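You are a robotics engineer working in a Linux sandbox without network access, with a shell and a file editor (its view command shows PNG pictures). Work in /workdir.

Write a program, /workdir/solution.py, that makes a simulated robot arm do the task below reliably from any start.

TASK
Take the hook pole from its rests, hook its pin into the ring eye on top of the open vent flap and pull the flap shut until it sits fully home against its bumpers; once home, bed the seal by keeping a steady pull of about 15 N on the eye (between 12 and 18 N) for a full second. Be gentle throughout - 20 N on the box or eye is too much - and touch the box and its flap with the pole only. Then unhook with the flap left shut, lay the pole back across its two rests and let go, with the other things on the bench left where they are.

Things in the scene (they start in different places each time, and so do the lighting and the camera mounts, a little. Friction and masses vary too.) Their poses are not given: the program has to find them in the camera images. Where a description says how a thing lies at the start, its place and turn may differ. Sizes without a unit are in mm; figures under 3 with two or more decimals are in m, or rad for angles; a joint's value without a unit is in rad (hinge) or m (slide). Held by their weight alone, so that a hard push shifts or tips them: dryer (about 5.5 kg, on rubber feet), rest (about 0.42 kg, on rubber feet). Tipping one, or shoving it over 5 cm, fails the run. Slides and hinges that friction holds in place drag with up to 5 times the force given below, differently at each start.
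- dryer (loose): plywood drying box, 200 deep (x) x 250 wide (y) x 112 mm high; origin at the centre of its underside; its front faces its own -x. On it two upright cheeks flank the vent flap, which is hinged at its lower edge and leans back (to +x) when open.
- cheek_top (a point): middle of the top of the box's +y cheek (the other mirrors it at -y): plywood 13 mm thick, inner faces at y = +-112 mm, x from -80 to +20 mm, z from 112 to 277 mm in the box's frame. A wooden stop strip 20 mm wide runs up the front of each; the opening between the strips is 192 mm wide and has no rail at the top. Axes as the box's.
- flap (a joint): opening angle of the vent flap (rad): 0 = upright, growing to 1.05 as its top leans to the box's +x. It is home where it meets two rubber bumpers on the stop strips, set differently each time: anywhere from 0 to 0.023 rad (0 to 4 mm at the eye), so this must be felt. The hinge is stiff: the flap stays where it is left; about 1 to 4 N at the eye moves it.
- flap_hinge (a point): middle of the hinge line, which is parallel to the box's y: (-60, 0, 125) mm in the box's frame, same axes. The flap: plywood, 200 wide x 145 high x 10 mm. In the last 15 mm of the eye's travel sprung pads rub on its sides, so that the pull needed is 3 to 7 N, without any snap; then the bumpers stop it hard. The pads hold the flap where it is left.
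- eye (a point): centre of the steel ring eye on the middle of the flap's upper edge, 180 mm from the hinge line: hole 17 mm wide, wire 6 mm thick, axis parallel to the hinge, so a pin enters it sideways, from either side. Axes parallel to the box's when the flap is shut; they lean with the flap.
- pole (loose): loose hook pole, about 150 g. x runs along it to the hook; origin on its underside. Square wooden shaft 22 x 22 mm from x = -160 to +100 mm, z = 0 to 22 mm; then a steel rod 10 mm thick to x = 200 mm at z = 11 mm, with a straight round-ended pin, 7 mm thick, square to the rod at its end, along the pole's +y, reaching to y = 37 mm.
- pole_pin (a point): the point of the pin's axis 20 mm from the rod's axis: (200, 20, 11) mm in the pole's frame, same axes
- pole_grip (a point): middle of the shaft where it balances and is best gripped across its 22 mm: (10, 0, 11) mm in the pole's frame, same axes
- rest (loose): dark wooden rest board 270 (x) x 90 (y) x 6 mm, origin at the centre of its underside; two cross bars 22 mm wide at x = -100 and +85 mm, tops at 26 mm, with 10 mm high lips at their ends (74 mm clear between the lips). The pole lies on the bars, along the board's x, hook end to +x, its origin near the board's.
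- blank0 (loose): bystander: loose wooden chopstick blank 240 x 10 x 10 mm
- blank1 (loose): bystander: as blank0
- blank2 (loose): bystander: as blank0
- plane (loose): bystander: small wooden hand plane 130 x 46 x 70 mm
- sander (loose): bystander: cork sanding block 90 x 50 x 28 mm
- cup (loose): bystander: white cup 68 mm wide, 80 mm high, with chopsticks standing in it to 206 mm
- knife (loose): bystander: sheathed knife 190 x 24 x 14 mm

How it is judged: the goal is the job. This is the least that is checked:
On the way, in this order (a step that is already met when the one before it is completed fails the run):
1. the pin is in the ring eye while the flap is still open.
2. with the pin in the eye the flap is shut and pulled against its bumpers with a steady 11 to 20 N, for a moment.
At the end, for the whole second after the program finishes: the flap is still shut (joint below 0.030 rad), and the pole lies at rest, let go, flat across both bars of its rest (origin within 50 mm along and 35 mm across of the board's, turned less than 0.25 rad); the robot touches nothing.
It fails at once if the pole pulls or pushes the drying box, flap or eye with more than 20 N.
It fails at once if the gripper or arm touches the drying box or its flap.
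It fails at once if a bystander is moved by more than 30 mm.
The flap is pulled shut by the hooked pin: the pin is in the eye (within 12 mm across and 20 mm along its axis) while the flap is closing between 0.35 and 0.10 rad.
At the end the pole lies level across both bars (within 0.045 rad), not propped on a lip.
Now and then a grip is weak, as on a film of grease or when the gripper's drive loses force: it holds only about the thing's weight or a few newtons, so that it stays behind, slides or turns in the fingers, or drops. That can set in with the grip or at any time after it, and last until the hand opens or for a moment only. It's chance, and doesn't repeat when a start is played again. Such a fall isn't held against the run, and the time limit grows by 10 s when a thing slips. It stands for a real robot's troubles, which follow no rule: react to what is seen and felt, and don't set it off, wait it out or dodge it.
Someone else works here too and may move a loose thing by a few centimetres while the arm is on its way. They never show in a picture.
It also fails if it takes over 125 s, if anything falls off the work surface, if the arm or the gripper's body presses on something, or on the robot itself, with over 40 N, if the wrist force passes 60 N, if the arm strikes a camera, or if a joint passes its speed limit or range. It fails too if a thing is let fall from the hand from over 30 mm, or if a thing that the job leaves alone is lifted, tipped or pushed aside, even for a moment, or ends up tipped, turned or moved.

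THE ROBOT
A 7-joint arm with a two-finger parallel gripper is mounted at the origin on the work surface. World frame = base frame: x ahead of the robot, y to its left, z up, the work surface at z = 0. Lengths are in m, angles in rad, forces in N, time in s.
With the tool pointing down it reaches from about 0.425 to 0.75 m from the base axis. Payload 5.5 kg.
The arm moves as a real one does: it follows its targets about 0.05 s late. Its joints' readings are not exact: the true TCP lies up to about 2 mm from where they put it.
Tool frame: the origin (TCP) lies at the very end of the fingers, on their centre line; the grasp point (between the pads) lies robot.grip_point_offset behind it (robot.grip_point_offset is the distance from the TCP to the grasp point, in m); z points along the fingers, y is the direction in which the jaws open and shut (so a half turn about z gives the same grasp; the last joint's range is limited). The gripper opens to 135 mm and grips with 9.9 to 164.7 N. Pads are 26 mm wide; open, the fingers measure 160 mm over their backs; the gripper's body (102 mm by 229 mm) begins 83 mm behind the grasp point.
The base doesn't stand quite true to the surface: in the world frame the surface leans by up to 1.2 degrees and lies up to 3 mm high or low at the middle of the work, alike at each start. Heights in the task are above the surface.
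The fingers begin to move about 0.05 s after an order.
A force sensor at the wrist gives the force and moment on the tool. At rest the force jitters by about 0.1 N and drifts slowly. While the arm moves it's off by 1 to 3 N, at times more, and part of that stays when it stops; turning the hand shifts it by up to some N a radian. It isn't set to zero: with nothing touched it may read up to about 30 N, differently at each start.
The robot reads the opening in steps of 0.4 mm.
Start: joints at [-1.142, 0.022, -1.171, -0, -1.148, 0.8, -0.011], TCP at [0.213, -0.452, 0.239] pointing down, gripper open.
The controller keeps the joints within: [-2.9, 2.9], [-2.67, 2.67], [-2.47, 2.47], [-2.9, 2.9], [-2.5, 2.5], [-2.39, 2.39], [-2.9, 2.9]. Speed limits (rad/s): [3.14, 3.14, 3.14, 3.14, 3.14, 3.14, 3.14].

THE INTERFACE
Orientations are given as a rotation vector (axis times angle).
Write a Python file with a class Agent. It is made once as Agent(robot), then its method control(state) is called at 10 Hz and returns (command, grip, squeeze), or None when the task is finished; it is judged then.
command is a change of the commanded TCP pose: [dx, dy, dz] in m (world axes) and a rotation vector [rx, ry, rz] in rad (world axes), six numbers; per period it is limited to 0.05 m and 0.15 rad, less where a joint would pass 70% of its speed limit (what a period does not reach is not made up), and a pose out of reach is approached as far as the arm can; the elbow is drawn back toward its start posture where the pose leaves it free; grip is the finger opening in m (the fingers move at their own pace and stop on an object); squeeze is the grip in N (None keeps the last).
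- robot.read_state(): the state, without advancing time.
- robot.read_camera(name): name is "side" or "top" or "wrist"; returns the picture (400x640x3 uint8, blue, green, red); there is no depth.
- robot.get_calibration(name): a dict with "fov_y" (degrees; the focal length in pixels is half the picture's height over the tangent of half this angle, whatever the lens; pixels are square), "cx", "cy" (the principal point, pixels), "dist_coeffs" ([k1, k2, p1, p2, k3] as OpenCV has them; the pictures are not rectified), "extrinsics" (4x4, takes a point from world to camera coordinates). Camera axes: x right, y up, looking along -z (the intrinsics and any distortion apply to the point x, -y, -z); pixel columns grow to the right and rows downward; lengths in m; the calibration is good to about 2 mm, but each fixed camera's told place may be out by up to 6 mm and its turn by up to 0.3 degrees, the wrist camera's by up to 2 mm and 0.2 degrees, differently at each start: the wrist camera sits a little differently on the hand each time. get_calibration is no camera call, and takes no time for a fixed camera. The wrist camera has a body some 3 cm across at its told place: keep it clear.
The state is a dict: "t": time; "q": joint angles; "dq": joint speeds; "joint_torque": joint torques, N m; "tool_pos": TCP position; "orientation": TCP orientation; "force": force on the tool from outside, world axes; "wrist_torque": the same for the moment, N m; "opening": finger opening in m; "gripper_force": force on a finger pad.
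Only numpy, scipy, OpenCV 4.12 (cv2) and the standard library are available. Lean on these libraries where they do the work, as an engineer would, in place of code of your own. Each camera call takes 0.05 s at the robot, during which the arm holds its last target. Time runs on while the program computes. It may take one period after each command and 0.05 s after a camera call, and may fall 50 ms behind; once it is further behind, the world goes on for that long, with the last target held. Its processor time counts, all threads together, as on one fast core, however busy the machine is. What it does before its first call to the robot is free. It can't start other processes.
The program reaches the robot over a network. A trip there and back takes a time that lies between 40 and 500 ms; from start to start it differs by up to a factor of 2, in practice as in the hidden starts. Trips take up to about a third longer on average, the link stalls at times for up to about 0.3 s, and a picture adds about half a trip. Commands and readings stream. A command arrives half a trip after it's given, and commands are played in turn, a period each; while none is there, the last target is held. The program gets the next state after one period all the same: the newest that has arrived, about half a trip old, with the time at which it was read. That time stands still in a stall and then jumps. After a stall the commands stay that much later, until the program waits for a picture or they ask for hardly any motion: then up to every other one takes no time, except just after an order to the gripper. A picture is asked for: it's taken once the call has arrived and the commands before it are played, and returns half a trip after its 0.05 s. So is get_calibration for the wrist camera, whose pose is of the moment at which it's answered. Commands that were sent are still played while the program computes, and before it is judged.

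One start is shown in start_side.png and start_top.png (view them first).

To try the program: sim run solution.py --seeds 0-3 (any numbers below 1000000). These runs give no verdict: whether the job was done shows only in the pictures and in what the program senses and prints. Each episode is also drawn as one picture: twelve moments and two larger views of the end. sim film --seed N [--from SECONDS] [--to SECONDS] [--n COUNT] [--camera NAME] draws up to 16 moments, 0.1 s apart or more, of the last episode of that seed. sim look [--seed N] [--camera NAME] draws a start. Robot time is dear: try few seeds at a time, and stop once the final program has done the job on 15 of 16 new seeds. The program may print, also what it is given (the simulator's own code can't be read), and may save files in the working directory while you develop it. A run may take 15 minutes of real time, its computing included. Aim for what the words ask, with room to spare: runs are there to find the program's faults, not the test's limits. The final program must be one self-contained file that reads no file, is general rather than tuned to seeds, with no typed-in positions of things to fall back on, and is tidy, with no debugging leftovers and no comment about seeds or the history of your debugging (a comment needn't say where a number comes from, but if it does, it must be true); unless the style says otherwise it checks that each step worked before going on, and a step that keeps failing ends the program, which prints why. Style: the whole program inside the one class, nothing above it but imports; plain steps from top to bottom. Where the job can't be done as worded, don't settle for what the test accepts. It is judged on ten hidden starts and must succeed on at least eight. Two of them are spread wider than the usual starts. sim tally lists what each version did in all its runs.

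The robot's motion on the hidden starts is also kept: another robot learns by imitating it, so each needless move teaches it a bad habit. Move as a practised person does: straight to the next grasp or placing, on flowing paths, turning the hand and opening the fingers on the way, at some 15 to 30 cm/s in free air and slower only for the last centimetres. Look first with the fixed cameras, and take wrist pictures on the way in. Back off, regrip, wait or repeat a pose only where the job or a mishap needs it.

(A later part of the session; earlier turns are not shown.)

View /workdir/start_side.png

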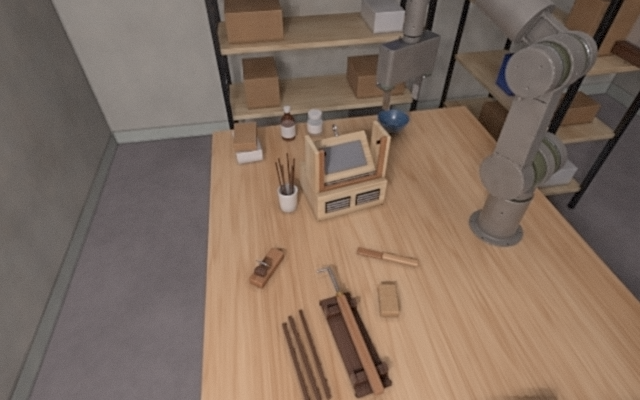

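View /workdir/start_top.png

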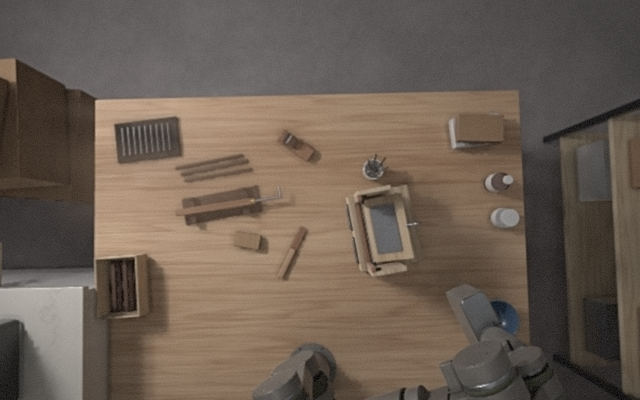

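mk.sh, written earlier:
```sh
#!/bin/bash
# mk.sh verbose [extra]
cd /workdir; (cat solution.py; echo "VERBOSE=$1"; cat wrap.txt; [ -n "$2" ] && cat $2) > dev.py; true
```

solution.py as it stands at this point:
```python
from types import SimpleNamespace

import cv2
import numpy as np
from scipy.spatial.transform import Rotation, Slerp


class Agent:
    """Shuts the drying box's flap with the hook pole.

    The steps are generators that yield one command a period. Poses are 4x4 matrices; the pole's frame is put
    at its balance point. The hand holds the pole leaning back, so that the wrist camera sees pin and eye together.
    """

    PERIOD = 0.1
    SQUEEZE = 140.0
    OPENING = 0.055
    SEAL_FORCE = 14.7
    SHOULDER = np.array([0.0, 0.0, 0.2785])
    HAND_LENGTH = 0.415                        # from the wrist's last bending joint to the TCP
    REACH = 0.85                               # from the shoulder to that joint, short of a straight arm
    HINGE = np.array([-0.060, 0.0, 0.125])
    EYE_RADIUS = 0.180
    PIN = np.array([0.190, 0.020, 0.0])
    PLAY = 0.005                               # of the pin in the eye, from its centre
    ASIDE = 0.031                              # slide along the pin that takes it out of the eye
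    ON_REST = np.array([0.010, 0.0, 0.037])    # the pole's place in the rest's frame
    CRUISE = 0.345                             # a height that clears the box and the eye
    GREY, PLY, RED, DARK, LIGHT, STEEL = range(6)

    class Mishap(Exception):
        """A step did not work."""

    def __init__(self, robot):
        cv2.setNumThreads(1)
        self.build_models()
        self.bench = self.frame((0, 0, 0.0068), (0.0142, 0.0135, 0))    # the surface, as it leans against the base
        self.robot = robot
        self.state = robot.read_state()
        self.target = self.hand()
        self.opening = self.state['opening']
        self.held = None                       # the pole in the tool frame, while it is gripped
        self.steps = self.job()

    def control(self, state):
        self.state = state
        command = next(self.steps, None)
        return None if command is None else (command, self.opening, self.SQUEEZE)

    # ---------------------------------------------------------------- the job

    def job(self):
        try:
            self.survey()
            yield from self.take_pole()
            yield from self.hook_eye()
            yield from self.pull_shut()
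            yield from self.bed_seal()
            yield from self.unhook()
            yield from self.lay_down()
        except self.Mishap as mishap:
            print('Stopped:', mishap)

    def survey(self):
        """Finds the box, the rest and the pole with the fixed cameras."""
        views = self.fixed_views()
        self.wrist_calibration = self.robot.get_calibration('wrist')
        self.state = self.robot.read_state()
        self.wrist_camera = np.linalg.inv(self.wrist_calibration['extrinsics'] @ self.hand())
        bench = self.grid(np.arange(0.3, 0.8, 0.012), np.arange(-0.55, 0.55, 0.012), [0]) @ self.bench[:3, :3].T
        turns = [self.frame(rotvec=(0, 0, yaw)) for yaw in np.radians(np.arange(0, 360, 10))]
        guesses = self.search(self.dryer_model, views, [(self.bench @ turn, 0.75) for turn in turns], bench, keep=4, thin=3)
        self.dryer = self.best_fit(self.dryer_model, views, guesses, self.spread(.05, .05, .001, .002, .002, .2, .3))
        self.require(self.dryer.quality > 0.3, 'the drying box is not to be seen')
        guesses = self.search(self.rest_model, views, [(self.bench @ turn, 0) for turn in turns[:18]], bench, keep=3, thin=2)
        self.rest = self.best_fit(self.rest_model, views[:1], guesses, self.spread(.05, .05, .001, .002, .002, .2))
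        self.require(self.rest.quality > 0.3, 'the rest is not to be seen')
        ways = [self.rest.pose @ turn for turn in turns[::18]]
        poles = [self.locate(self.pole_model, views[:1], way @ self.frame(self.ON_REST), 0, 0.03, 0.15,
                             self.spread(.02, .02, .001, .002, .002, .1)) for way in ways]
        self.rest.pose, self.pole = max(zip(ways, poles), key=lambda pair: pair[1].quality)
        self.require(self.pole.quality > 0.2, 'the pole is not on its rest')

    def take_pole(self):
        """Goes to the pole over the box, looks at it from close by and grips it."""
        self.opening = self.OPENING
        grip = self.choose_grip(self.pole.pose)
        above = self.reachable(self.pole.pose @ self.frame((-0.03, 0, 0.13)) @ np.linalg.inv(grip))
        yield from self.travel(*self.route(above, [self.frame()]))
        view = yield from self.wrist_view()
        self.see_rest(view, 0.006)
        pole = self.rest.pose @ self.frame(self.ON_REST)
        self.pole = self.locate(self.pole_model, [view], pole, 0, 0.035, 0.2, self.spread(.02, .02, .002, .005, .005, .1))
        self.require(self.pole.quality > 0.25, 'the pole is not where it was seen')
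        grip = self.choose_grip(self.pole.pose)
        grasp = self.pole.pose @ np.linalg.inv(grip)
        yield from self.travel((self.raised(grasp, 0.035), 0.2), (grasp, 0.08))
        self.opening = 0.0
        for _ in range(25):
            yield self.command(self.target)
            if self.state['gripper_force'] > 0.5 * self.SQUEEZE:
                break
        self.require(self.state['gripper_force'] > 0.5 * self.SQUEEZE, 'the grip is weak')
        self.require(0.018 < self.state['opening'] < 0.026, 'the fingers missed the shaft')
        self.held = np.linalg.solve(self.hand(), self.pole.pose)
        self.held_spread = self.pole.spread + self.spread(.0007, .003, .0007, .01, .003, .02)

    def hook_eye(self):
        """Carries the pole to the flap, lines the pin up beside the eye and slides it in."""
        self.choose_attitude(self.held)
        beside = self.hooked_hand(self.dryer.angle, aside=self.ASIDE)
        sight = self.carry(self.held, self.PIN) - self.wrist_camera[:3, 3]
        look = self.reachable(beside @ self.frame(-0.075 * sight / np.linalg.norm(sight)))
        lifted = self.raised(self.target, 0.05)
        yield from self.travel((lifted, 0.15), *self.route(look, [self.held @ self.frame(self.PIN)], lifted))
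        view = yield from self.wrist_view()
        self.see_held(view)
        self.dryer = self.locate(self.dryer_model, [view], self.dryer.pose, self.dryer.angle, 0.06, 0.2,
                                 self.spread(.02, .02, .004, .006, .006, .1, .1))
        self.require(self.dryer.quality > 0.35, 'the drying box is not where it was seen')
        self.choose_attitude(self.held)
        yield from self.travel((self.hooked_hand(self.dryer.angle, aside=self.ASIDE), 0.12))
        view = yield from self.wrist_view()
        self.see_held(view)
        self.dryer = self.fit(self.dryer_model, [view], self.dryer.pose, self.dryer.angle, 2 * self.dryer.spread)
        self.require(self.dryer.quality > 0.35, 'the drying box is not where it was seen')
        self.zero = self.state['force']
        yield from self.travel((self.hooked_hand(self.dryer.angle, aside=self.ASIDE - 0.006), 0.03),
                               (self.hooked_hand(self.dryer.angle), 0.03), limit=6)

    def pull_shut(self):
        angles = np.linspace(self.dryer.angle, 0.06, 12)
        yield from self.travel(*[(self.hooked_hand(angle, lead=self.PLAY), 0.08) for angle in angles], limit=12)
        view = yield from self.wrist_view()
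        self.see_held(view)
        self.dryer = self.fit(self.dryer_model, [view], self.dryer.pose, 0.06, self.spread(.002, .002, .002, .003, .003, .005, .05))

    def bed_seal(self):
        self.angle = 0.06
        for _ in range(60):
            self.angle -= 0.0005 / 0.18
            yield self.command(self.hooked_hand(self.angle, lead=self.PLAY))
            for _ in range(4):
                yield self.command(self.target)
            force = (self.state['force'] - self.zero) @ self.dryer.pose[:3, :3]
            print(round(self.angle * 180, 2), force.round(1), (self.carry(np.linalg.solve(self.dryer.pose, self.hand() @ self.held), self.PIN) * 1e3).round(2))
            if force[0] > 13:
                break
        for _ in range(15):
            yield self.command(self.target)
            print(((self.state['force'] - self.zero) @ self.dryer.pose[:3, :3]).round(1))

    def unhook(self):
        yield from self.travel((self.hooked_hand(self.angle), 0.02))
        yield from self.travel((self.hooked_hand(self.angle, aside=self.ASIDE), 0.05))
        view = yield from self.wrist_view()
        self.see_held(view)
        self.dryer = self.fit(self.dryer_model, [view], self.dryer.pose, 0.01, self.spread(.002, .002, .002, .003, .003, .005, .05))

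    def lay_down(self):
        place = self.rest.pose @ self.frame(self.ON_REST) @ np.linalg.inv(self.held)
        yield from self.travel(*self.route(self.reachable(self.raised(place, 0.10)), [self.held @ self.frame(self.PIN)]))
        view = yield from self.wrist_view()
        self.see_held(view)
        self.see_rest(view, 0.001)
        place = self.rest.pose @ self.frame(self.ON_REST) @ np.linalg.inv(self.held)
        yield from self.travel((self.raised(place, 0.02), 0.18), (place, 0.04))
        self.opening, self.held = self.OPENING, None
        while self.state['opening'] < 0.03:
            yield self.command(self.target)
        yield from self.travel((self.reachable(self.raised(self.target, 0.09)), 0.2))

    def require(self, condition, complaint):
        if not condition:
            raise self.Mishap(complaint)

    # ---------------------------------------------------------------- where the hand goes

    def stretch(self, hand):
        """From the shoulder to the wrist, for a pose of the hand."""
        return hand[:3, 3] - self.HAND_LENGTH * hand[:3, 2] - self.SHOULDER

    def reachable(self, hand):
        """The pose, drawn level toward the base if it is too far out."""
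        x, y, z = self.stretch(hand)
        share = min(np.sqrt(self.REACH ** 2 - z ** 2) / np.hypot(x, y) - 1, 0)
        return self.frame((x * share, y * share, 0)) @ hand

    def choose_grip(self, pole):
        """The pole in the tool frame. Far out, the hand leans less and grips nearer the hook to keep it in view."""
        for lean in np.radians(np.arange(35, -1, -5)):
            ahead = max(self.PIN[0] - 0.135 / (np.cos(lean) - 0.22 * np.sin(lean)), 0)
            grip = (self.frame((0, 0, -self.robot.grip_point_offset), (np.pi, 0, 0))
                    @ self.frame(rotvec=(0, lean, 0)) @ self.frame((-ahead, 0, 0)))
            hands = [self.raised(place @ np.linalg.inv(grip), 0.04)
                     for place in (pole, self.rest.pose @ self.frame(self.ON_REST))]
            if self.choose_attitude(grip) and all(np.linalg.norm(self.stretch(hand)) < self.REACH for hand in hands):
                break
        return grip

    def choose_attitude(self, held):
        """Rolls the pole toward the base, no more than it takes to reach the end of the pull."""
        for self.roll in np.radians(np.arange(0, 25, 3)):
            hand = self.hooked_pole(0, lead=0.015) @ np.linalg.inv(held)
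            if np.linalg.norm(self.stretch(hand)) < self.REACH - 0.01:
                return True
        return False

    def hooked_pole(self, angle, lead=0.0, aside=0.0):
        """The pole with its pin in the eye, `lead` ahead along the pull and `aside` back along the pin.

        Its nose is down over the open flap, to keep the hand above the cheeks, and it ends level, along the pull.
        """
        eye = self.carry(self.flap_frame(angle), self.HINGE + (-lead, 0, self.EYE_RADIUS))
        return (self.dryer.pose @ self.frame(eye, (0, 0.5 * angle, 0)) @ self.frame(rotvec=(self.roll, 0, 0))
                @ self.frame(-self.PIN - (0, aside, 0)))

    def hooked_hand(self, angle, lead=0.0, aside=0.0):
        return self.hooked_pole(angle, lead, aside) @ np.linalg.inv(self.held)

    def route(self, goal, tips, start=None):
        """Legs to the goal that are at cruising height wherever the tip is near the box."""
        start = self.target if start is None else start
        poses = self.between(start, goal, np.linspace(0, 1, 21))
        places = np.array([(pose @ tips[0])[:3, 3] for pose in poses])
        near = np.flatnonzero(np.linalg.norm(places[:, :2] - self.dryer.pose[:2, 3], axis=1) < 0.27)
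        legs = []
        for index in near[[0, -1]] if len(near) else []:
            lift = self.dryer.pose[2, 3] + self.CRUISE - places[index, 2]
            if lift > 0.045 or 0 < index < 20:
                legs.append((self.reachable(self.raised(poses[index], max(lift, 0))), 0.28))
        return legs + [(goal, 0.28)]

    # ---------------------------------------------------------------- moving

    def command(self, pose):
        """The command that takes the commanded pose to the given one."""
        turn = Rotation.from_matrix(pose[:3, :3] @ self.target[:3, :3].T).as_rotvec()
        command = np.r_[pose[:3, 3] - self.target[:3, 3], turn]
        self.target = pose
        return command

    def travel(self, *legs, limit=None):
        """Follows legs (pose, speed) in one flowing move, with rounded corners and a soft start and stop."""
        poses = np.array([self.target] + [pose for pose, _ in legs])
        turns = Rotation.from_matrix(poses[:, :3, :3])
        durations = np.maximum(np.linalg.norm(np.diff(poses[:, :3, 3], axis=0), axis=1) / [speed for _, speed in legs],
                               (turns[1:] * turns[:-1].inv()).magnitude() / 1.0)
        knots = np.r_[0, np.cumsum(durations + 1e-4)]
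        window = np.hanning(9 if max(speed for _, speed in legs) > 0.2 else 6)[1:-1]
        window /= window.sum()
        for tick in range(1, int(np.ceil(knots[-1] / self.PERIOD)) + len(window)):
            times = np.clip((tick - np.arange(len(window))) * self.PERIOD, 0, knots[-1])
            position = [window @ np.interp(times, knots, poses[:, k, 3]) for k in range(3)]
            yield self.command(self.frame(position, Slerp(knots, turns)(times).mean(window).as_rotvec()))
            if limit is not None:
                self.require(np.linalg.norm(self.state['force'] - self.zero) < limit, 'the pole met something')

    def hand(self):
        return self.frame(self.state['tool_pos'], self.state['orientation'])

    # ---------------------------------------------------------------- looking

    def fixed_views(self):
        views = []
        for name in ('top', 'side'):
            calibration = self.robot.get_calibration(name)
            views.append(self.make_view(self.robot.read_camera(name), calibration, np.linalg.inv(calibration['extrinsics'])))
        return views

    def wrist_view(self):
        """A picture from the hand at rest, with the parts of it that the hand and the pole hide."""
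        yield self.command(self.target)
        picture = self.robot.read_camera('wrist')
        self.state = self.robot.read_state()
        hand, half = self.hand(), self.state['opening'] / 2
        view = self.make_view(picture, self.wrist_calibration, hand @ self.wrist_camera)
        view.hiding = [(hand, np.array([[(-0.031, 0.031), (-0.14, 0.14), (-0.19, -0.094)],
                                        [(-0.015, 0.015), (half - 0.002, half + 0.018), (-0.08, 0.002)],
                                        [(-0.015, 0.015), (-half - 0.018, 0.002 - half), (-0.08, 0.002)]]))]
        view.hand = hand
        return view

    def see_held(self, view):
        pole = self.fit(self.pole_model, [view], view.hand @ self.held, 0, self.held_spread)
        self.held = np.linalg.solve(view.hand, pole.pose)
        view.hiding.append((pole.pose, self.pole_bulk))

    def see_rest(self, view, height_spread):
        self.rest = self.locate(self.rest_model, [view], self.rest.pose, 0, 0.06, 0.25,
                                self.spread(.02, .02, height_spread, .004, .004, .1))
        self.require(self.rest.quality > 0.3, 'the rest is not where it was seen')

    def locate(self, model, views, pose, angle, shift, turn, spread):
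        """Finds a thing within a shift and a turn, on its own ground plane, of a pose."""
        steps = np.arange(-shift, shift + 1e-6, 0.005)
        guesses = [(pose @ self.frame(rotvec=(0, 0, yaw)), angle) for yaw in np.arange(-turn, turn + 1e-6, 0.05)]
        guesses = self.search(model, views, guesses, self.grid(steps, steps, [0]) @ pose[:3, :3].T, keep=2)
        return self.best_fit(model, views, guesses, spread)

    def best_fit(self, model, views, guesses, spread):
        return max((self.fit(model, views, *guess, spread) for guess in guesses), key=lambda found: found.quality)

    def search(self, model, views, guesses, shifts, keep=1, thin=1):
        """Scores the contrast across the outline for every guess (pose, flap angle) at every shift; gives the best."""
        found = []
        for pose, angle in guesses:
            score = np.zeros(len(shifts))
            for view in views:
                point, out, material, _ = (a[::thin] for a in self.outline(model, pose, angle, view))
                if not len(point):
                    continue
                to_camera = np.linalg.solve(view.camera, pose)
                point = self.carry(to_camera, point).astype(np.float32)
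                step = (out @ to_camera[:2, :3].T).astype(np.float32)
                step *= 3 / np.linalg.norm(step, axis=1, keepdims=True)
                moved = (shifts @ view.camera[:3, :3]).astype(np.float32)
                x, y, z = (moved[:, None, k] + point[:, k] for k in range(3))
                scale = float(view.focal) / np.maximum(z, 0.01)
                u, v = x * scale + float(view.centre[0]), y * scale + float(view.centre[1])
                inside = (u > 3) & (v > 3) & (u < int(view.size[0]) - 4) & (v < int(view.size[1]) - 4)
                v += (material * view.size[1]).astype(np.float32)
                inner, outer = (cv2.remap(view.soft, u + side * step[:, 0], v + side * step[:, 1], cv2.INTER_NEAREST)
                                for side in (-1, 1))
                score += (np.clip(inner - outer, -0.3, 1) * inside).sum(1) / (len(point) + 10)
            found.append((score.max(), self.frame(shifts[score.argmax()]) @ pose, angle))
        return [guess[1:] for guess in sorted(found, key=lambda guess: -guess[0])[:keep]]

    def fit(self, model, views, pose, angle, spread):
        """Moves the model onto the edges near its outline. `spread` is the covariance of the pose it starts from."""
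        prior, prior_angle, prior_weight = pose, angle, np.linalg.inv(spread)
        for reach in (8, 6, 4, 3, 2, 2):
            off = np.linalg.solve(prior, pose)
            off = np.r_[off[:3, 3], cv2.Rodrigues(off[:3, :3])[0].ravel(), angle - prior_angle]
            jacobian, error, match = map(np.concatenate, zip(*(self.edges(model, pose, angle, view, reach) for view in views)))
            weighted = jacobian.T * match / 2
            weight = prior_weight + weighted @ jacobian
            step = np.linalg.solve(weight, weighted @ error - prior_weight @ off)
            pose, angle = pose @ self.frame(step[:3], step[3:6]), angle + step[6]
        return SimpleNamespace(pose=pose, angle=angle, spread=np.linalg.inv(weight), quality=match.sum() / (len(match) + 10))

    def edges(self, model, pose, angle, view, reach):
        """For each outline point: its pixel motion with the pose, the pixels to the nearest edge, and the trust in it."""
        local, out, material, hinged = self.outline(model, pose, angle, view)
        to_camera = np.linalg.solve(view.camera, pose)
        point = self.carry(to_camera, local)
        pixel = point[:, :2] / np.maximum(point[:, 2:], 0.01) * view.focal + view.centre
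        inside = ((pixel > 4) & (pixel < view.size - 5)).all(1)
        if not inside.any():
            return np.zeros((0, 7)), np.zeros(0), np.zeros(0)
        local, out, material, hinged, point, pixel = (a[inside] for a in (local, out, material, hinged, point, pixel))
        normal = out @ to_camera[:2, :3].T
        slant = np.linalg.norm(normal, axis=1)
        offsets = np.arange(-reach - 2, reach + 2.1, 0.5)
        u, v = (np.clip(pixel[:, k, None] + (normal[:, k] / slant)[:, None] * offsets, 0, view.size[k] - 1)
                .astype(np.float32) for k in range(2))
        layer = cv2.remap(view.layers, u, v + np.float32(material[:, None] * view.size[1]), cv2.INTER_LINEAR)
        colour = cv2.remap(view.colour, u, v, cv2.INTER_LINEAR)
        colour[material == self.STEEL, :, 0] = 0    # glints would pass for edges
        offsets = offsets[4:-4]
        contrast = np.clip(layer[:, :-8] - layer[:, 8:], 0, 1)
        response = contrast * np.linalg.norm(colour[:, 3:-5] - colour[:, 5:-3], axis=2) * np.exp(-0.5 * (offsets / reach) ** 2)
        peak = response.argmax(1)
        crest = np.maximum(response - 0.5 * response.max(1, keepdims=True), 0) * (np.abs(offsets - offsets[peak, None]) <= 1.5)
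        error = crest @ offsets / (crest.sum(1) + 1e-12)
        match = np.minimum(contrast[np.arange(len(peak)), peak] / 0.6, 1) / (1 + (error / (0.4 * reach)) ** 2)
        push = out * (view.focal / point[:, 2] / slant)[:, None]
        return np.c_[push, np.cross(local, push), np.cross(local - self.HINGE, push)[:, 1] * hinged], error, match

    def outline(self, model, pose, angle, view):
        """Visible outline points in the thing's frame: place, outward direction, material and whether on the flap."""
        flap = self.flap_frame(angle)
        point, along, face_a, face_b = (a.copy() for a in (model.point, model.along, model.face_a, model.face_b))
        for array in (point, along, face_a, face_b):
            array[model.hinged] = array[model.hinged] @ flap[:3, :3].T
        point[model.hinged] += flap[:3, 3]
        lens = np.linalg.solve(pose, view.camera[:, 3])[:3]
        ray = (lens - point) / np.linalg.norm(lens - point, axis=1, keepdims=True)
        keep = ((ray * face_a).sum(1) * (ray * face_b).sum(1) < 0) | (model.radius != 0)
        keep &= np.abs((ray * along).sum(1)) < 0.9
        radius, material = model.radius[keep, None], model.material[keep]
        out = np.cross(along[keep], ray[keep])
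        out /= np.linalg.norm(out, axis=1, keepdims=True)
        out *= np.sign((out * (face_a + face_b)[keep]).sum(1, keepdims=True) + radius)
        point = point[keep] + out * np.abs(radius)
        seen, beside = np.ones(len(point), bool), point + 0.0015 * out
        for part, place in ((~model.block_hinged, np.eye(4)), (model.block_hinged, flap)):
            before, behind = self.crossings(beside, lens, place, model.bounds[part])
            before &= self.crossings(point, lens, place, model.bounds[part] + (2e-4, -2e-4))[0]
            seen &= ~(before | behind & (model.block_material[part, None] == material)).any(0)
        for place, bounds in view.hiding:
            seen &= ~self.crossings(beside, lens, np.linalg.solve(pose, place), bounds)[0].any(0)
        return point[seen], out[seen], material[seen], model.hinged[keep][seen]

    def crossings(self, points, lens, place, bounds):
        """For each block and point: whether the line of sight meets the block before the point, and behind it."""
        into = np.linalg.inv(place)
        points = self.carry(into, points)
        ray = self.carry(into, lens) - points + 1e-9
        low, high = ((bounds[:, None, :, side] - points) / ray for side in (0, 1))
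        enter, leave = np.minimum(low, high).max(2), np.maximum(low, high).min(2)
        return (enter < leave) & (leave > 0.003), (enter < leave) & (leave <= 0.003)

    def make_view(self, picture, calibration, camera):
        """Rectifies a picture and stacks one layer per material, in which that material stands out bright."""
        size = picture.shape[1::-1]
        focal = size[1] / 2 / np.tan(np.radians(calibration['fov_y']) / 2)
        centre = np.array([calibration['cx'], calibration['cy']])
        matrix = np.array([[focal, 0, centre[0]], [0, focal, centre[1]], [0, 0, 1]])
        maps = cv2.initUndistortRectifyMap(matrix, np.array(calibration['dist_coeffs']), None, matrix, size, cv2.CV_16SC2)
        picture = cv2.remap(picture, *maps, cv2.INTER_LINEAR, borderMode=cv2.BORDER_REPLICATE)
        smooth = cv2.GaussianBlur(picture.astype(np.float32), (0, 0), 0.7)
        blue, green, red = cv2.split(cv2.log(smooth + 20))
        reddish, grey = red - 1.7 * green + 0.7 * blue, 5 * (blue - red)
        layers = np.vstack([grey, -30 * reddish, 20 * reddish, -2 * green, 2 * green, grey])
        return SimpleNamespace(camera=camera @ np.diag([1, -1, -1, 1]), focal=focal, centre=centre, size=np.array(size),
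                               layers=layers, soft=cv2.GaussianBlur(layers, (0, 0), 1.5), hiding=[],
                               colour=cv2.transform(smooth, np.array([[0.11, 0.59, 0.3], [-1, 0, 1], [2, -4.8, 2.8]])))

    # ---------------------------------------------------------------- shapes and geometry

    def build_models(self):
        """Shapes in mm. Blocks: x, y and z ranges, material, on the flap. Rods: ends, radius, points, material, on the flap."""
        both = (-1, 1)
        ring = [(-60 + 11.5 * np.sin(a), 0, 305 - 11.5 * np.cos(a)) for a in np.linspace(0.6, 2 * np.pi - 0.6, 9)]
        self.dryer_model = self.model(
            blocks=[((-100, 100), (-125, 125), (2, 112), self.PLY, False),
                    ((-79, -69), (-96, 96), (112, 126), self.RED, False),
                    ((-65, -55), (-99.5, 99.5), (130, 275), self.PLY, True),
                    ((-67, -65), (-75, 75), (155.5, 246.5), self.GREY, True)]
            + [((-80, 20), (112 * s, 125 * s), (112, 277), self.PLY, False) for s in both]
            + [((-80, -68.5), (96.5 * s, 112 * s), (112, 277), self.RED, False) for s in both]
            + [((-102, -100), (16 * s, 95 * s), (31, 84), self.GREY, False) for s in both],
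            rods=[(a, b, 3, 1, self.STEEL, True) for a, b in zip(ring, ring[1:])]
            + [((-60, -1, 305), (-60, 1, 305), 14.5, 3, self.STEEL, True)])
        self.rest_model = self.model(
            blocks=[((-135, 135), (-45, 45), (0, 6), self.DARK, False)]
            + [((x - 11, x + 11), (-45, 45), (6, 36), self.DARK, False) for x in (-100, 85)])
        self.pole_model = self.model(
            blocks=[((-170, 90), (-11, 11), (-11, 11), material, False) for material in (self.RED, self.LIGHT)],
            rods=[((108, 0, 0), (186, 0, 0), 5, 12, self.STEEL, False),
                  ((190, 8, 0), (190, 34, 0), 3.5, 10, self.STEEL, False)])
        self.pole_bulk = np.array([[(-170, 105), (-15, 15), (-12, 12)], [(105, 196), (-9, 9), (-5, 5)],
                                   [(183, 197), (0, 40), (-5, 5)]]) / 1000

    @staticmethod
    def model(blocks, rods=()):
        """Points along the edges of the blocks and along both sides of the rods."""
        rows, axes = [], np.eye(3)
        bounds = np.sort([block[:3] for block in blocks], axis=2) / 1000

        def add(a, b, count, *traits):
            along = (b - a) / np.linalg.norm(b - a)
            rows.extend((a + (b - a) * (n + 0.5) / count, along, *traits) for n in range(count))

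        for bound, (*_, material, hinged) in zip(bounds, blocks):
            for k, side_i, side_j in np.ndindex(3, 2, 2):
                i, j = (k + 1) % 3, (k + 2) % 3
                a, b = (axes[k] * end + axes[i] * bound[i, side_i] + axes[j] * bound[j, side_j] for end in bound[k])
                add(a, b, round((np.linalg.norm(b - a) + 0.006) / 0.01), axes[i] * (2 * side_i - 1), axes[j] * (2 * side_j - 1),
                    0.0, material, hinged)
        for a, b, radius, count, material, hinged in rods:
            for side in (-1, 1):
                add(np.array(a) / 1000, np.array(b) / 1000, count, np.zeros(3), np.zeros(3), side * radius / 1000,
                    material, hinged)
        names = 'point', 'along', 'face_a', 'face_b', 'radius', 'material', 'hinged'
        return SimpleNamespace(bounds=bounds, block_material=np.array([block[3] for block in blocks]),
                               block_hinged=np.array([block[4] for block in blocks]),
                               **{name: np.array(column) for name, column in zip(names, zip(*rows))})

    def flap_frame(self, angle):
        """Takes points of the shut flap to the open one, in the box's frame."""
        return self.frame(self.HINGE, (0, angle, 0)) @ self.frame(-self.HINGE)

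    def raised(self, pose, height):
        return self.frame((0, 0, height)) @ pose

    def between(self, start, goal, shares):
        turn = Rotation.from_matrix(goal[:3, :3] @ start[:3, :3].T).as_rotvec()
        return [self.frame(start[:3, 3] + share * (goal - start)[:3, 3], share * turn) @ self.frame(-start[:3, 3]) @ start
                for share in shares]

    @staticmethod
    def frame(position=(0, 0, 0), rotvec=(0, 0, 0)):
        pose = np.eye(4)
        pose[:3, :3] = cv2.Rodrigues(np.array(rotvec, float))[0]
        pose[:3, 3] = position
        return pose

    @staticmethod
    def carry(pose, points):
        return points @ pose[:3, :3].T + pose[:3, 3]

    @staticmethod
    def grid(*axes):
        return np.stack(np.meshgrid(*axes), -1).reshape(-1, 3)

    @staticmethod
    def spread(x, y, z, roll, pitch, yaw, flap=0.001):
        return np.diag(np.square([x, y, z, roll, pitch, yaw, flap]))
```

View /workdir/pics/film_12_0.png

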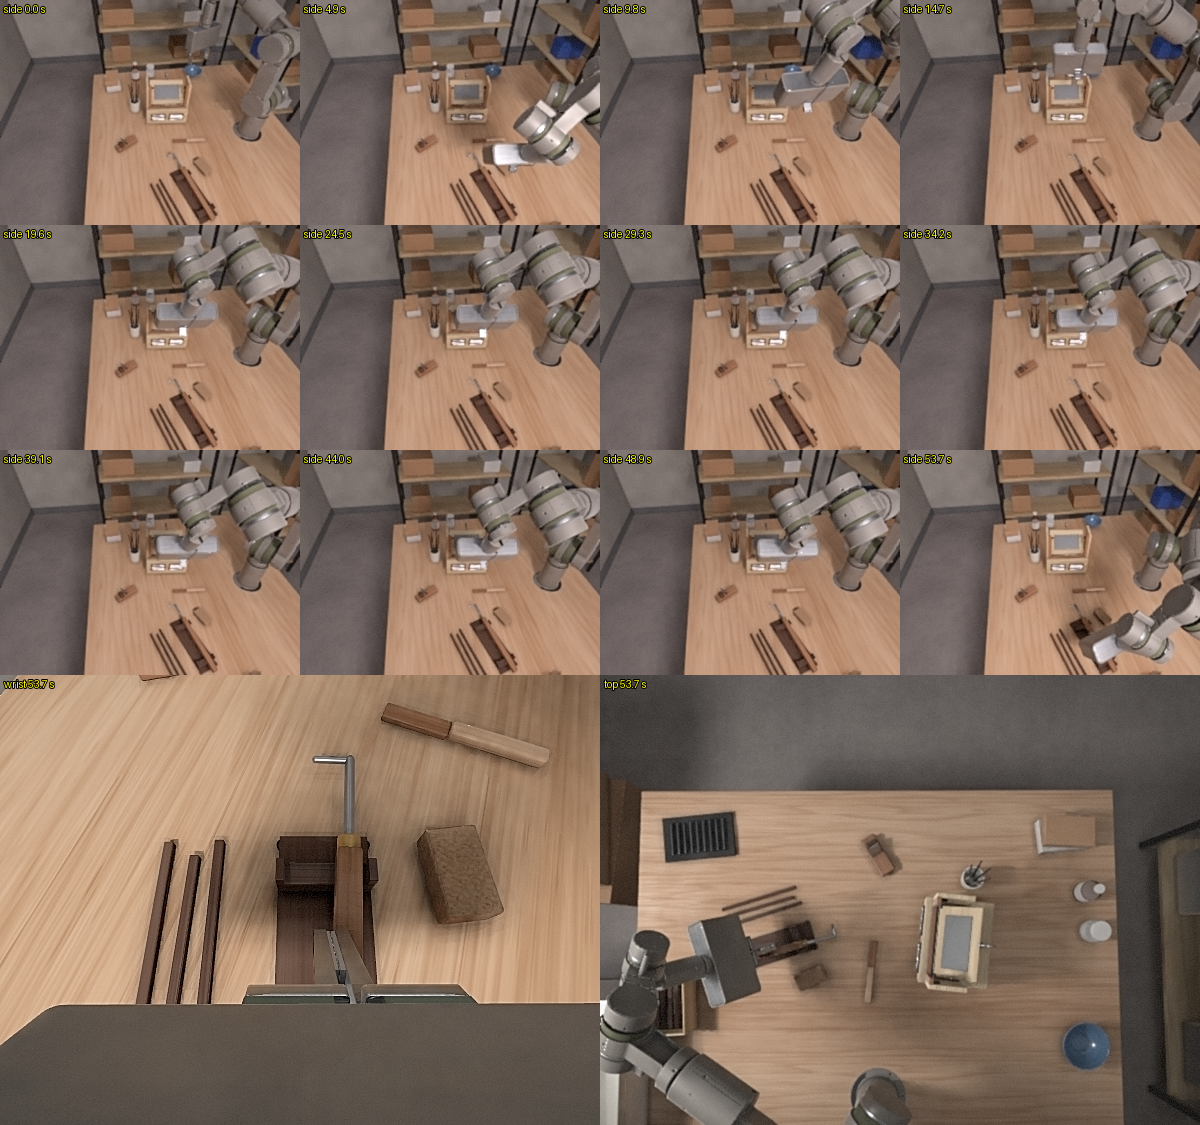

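```bash
cd /workdir; sim film --seed 0 --from 7.0 --to 8.6 --n 16 --camera wrist
```

```text
picture: /workdir/pics/part_0_0.png
```

View /workdir/pics/part_0_0.png

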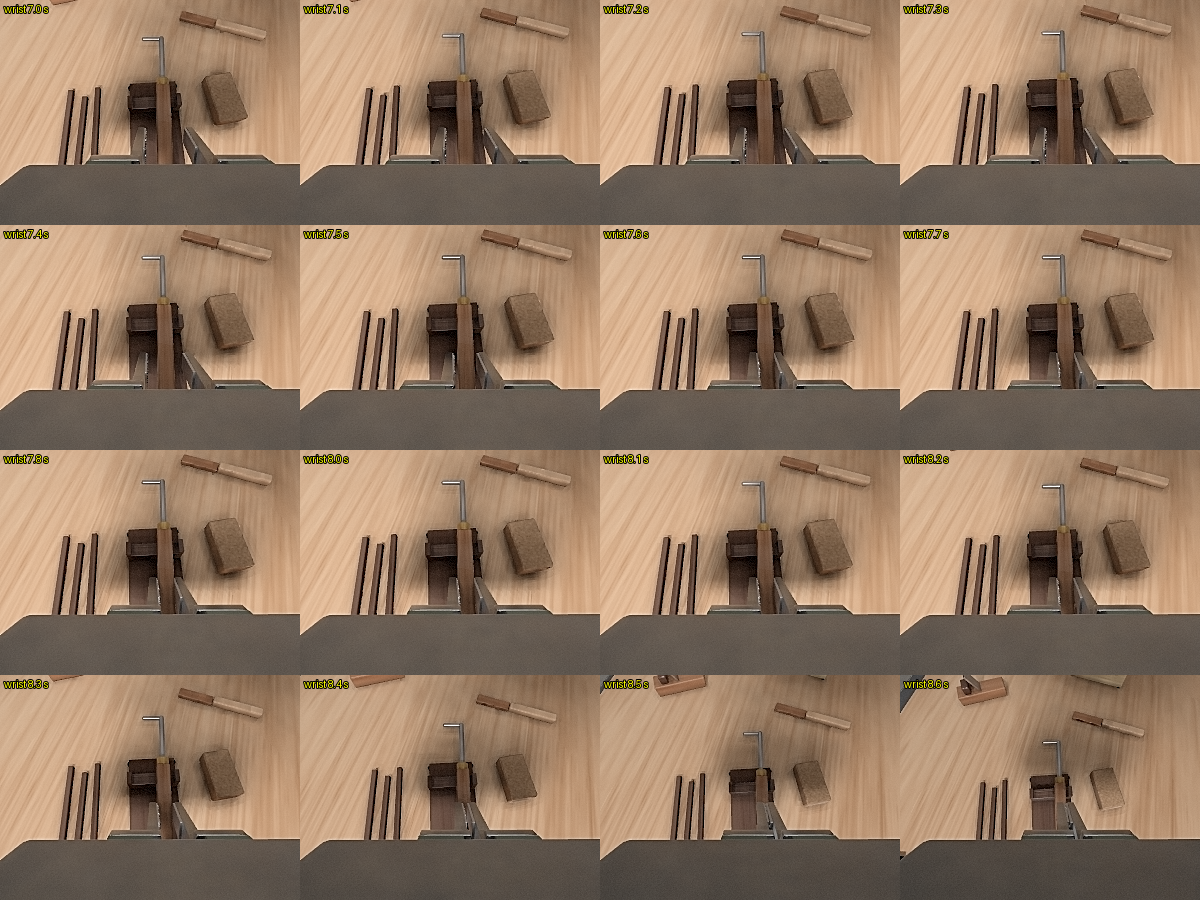

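```bash
cd /workdir; python3 - <<'E'
s=open('solution.py').read()
s=s.replace("            if limit is not None:\n","            self.require(self.held is None or self.state['opening'] > 0.015, 'the pole is lost')\n            if limit is not None:\n")
s=s.replace("for _ in range(60):","for _ in range(30):")
open('solution.py','w').write(s)
s=open('wrap.txt').read()
a=s.index("        if out is None:")
s=s[:a]+'''        pickle.dump(('log',s.log[-1]),s.file)
        for p in s.robot.pics[s.np_:]: pickle.dump(('pics',p),s.file)
        for p in s.fits[s.nf:]: pickle.dump(('fits',p),s.file)
        if len(s.log)==1: pickle.dump(('cal',(s.robot.cal,s.wrist_camera)),s.file)
        s.np_,s.nf=len(s.robot.pics),len(s.fits); s.file.flush()
        if out is None: print('end; roll',round(np.degrees(getattr(s,'roll',0))))
        return out
'''
s=s.replace("s.phase=''\n","s.phase=''; s.np_=s.nf=0\n        k=len(_os.listdir('/workdir/logs')); s.file=open(f'/workdir/logs/{k}.pkl','wb'); print('log',k)\n",1)
open('wrap.txt','w').write(s)
E
cat >> util.py <<'E'
def load(k):
    D=dict(log=[],pics=[],fits=[],cal=[])
    with open(f'/workdir/logs/{k}.pkl','rb') as f:
        while 1:
            try: a,b=pickle.load(f)
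            except Exception: break
            D[a].append(b)
    return D
E
./mk.sh 1; sim run dev.py --seeds 0
```

```text
seed 0: ran (39.61 s, 0.76 s of it while the program computed)
  peaks (forces smoothed over 0.04 s; joint_speed as a share of its limit): {'wrist_N': 14.6, 'joint_speed': 0.35}
  printed:
    log 0
      0.8 dryer [ 466.3 -230.7   -2.5] [ -0.97   0.7  -96.22] a=0.831 q=0.64 eye=[ 462.2 -306.6  242.9]
      0.8 rest [458.7 330.4   5.4] [  0.49  -1.01 107.31] a=0.000 q=0.78
      0.8 pole [436.8 381.8  43.4] [  0.55  -0.98 104.02] a=0.000 q=0.34
      0.8 pole [454.4 311.1  42.1] [ -0.55   0.98 -76.14] a=0.000 q=0.43
    0.0 take_pole
      5.8 rest [451.  329.3   7. ] [ -0.48   1.01 -71.9 ] a=0.000 q=0.71
      5.8 pole [448.  306.6  43.8] [ -0.58   0.91 -75.26] a=0.000 q=0.53
    7.6 hook_eye
      11.2 pole [ 435.2 -101.6  394.5] [ -0.94  24.36 -96.51] a=0.000 q=0.46 dpin=[-1.1 -0.1  1.3] dgrip=[-1.1 -0.6  0.7]
      11.2 dryer [ 469.1 -229.8   -3.9] [ -0.88   0.94 -95.45] a=0.820 q=0.69 eye=[ 465.7 -305.6  242.6]
      12.7 pole [ 432.9 -128.5  323.1] [ -0.98  24.36 -95.71] a=0.000 q=0.44 dpin=[-0.7  0.4  0.7] dgrip=[-0.7  0.   0.2]
      12.7 dryer [ 468.2 -230.    -3. ] [ -0.94   0.98 -95.51] a=0.820 q=0.62 eye=[ 465.  -305.9  243.4]
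    14.1 pull_shut
      16.7 pole [476.2   9.1 313.2] [ -1.16   2.6  -95.91] a=0.000 q=0.43 dpin=[-0.9 -0.1  2.2] dgrip=[-0.9  0.6  1.2]
      16.7 dryer [ 468.4 -230.9   -1.1] [ -0.95   0.85 -95.55] a=0.062 q=0.71 eye=[ 477.7 -187.3  304.2]
    16.3 bed_seal
    10.3 [6.6 0.6 3. ] [-54.27  -1.66 304.5 ]
    9.8 [ 7.1 -0.1  2.9] [-54.62  -1.59 304.5 ]
    9.3 [ 7.2 -0.2  2.5] [-54.96  -1.46 304.91]
    8.8 [8.6 0.  2.8] [-55.61  -1.48 304.93]
    8.3 [ 8.3 -0.3  2.3] [-55.75  -1.36 305.62]
    7.8 [ 7.8 -0.4  3.6] [-56.53  -1.33 305.19]
    7.3 [ 7.6 -0.6  2.8] [-56.77  -1.27 305.54]
    6.8 [ 7.1 -0.7  3.5] [-57.57  -1.24 305.15]
    6.3 [ 7.8 -0.9  3.2] [-57.78  -1.13 305.34]
    5.8 [ 6.7 -0.5  3.3] [-58.61  -1.31 305.11]
    5.3 [ 6.7 -0.5  2.9] [-58.83  -1.34 305.33]
    4.8 [ 6.9 -0.4  3.7] [-59.61  -1.32 304.93]
    4.3 [ 7.4 -0.8  3.4] [-59.77  -1.2  305.16]
    3.8 [ 7.1 -0.4  3.9] [-60.61  -1.34 304.93]
    3.3 [ 7.5 -0.4  3.1] [-60.7   -1.4  305.12]
    2.8 [ 7.1 -0.5  4.4] [-61.5   -1.37 304.77]
    2.3 [ 7.1 -0.7  3.8] [-61.7   -1.23 304.98]
    1.8 [ 6.5 -0.3  4.7] [-62.5   -1.38 304.74]
    1.3 [ 7.3 -0.5  4. ] [-62.65  -1.29 304.96]
    0.8 [ 7.4 -0.7  4.7] [-63.39  -1.26 304.55]
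    0.3 [8.1 0.1 3.6] [-63.46  -1.44 304.98]
    -0.2 [ 9.7 -0.1  3.7] [-63.65  -1.38 305.01]
    -0.7 [11.   1.   3.7] [-63.81  -1.69 305.15]
    -1.2 [12.6  1.   3.8] [-64.    -1.65 305.2 ]
    -1.7 [13.9  1.7  3.8] [-64.18  -2.03 305.34]
    [13.9  1.9  4. ]
    [13.8  1.9  3.9]
    [13.8  1.8  3.9]
    [13.8  1.8  3.9]
    [13.8  1.8  4. ]
    [13.8  1.7  4. ]
    [13.7  1.8  3.9]
    [13.8  1.8  3.9]
    [13.7  1.8  3.9]
    [13.9  1.8  3.9]
    [13.8  1.8  3.9]
    [13.8  1.9  3.9]
    [13.8  1.9  3.9]
    [13.8  1.8  3.9]
    [13.7  1.7  3.9]
    30.7 unhook
      32.8 pole [446.5  19.7 307.7] [ -1.08   0.56 -95.45] a=0.000 q=0.49 dpin=[-0.6  0.1 -0.2] dgrip=[-0.6 -0.2 -0.4]
      32.8 dryer [ 468.4 -230.8    0.2] [ -1.02   0.66 -95.51] a=0.012 q=0.67 eye=[ 479.  -177.3  305.8]
    32.4 lay_down
      35.5 pole [455.3 319.  143.9] [ -0.51   1.1  -71.97] a=0.000 q=0.49 dpin=[ 0.3 -0.1 -0.4] dgrip=[ 0.2  0.2 -0.4]
      35.5 rest [451.  329.4   7.1] [ -0.48   1.01 -71.98] a=0.000 q=0.68
    38.1 
    end; roll 0
seed 0 drawn, picture: /workdir/pics/film_13_0.png
1 run
```

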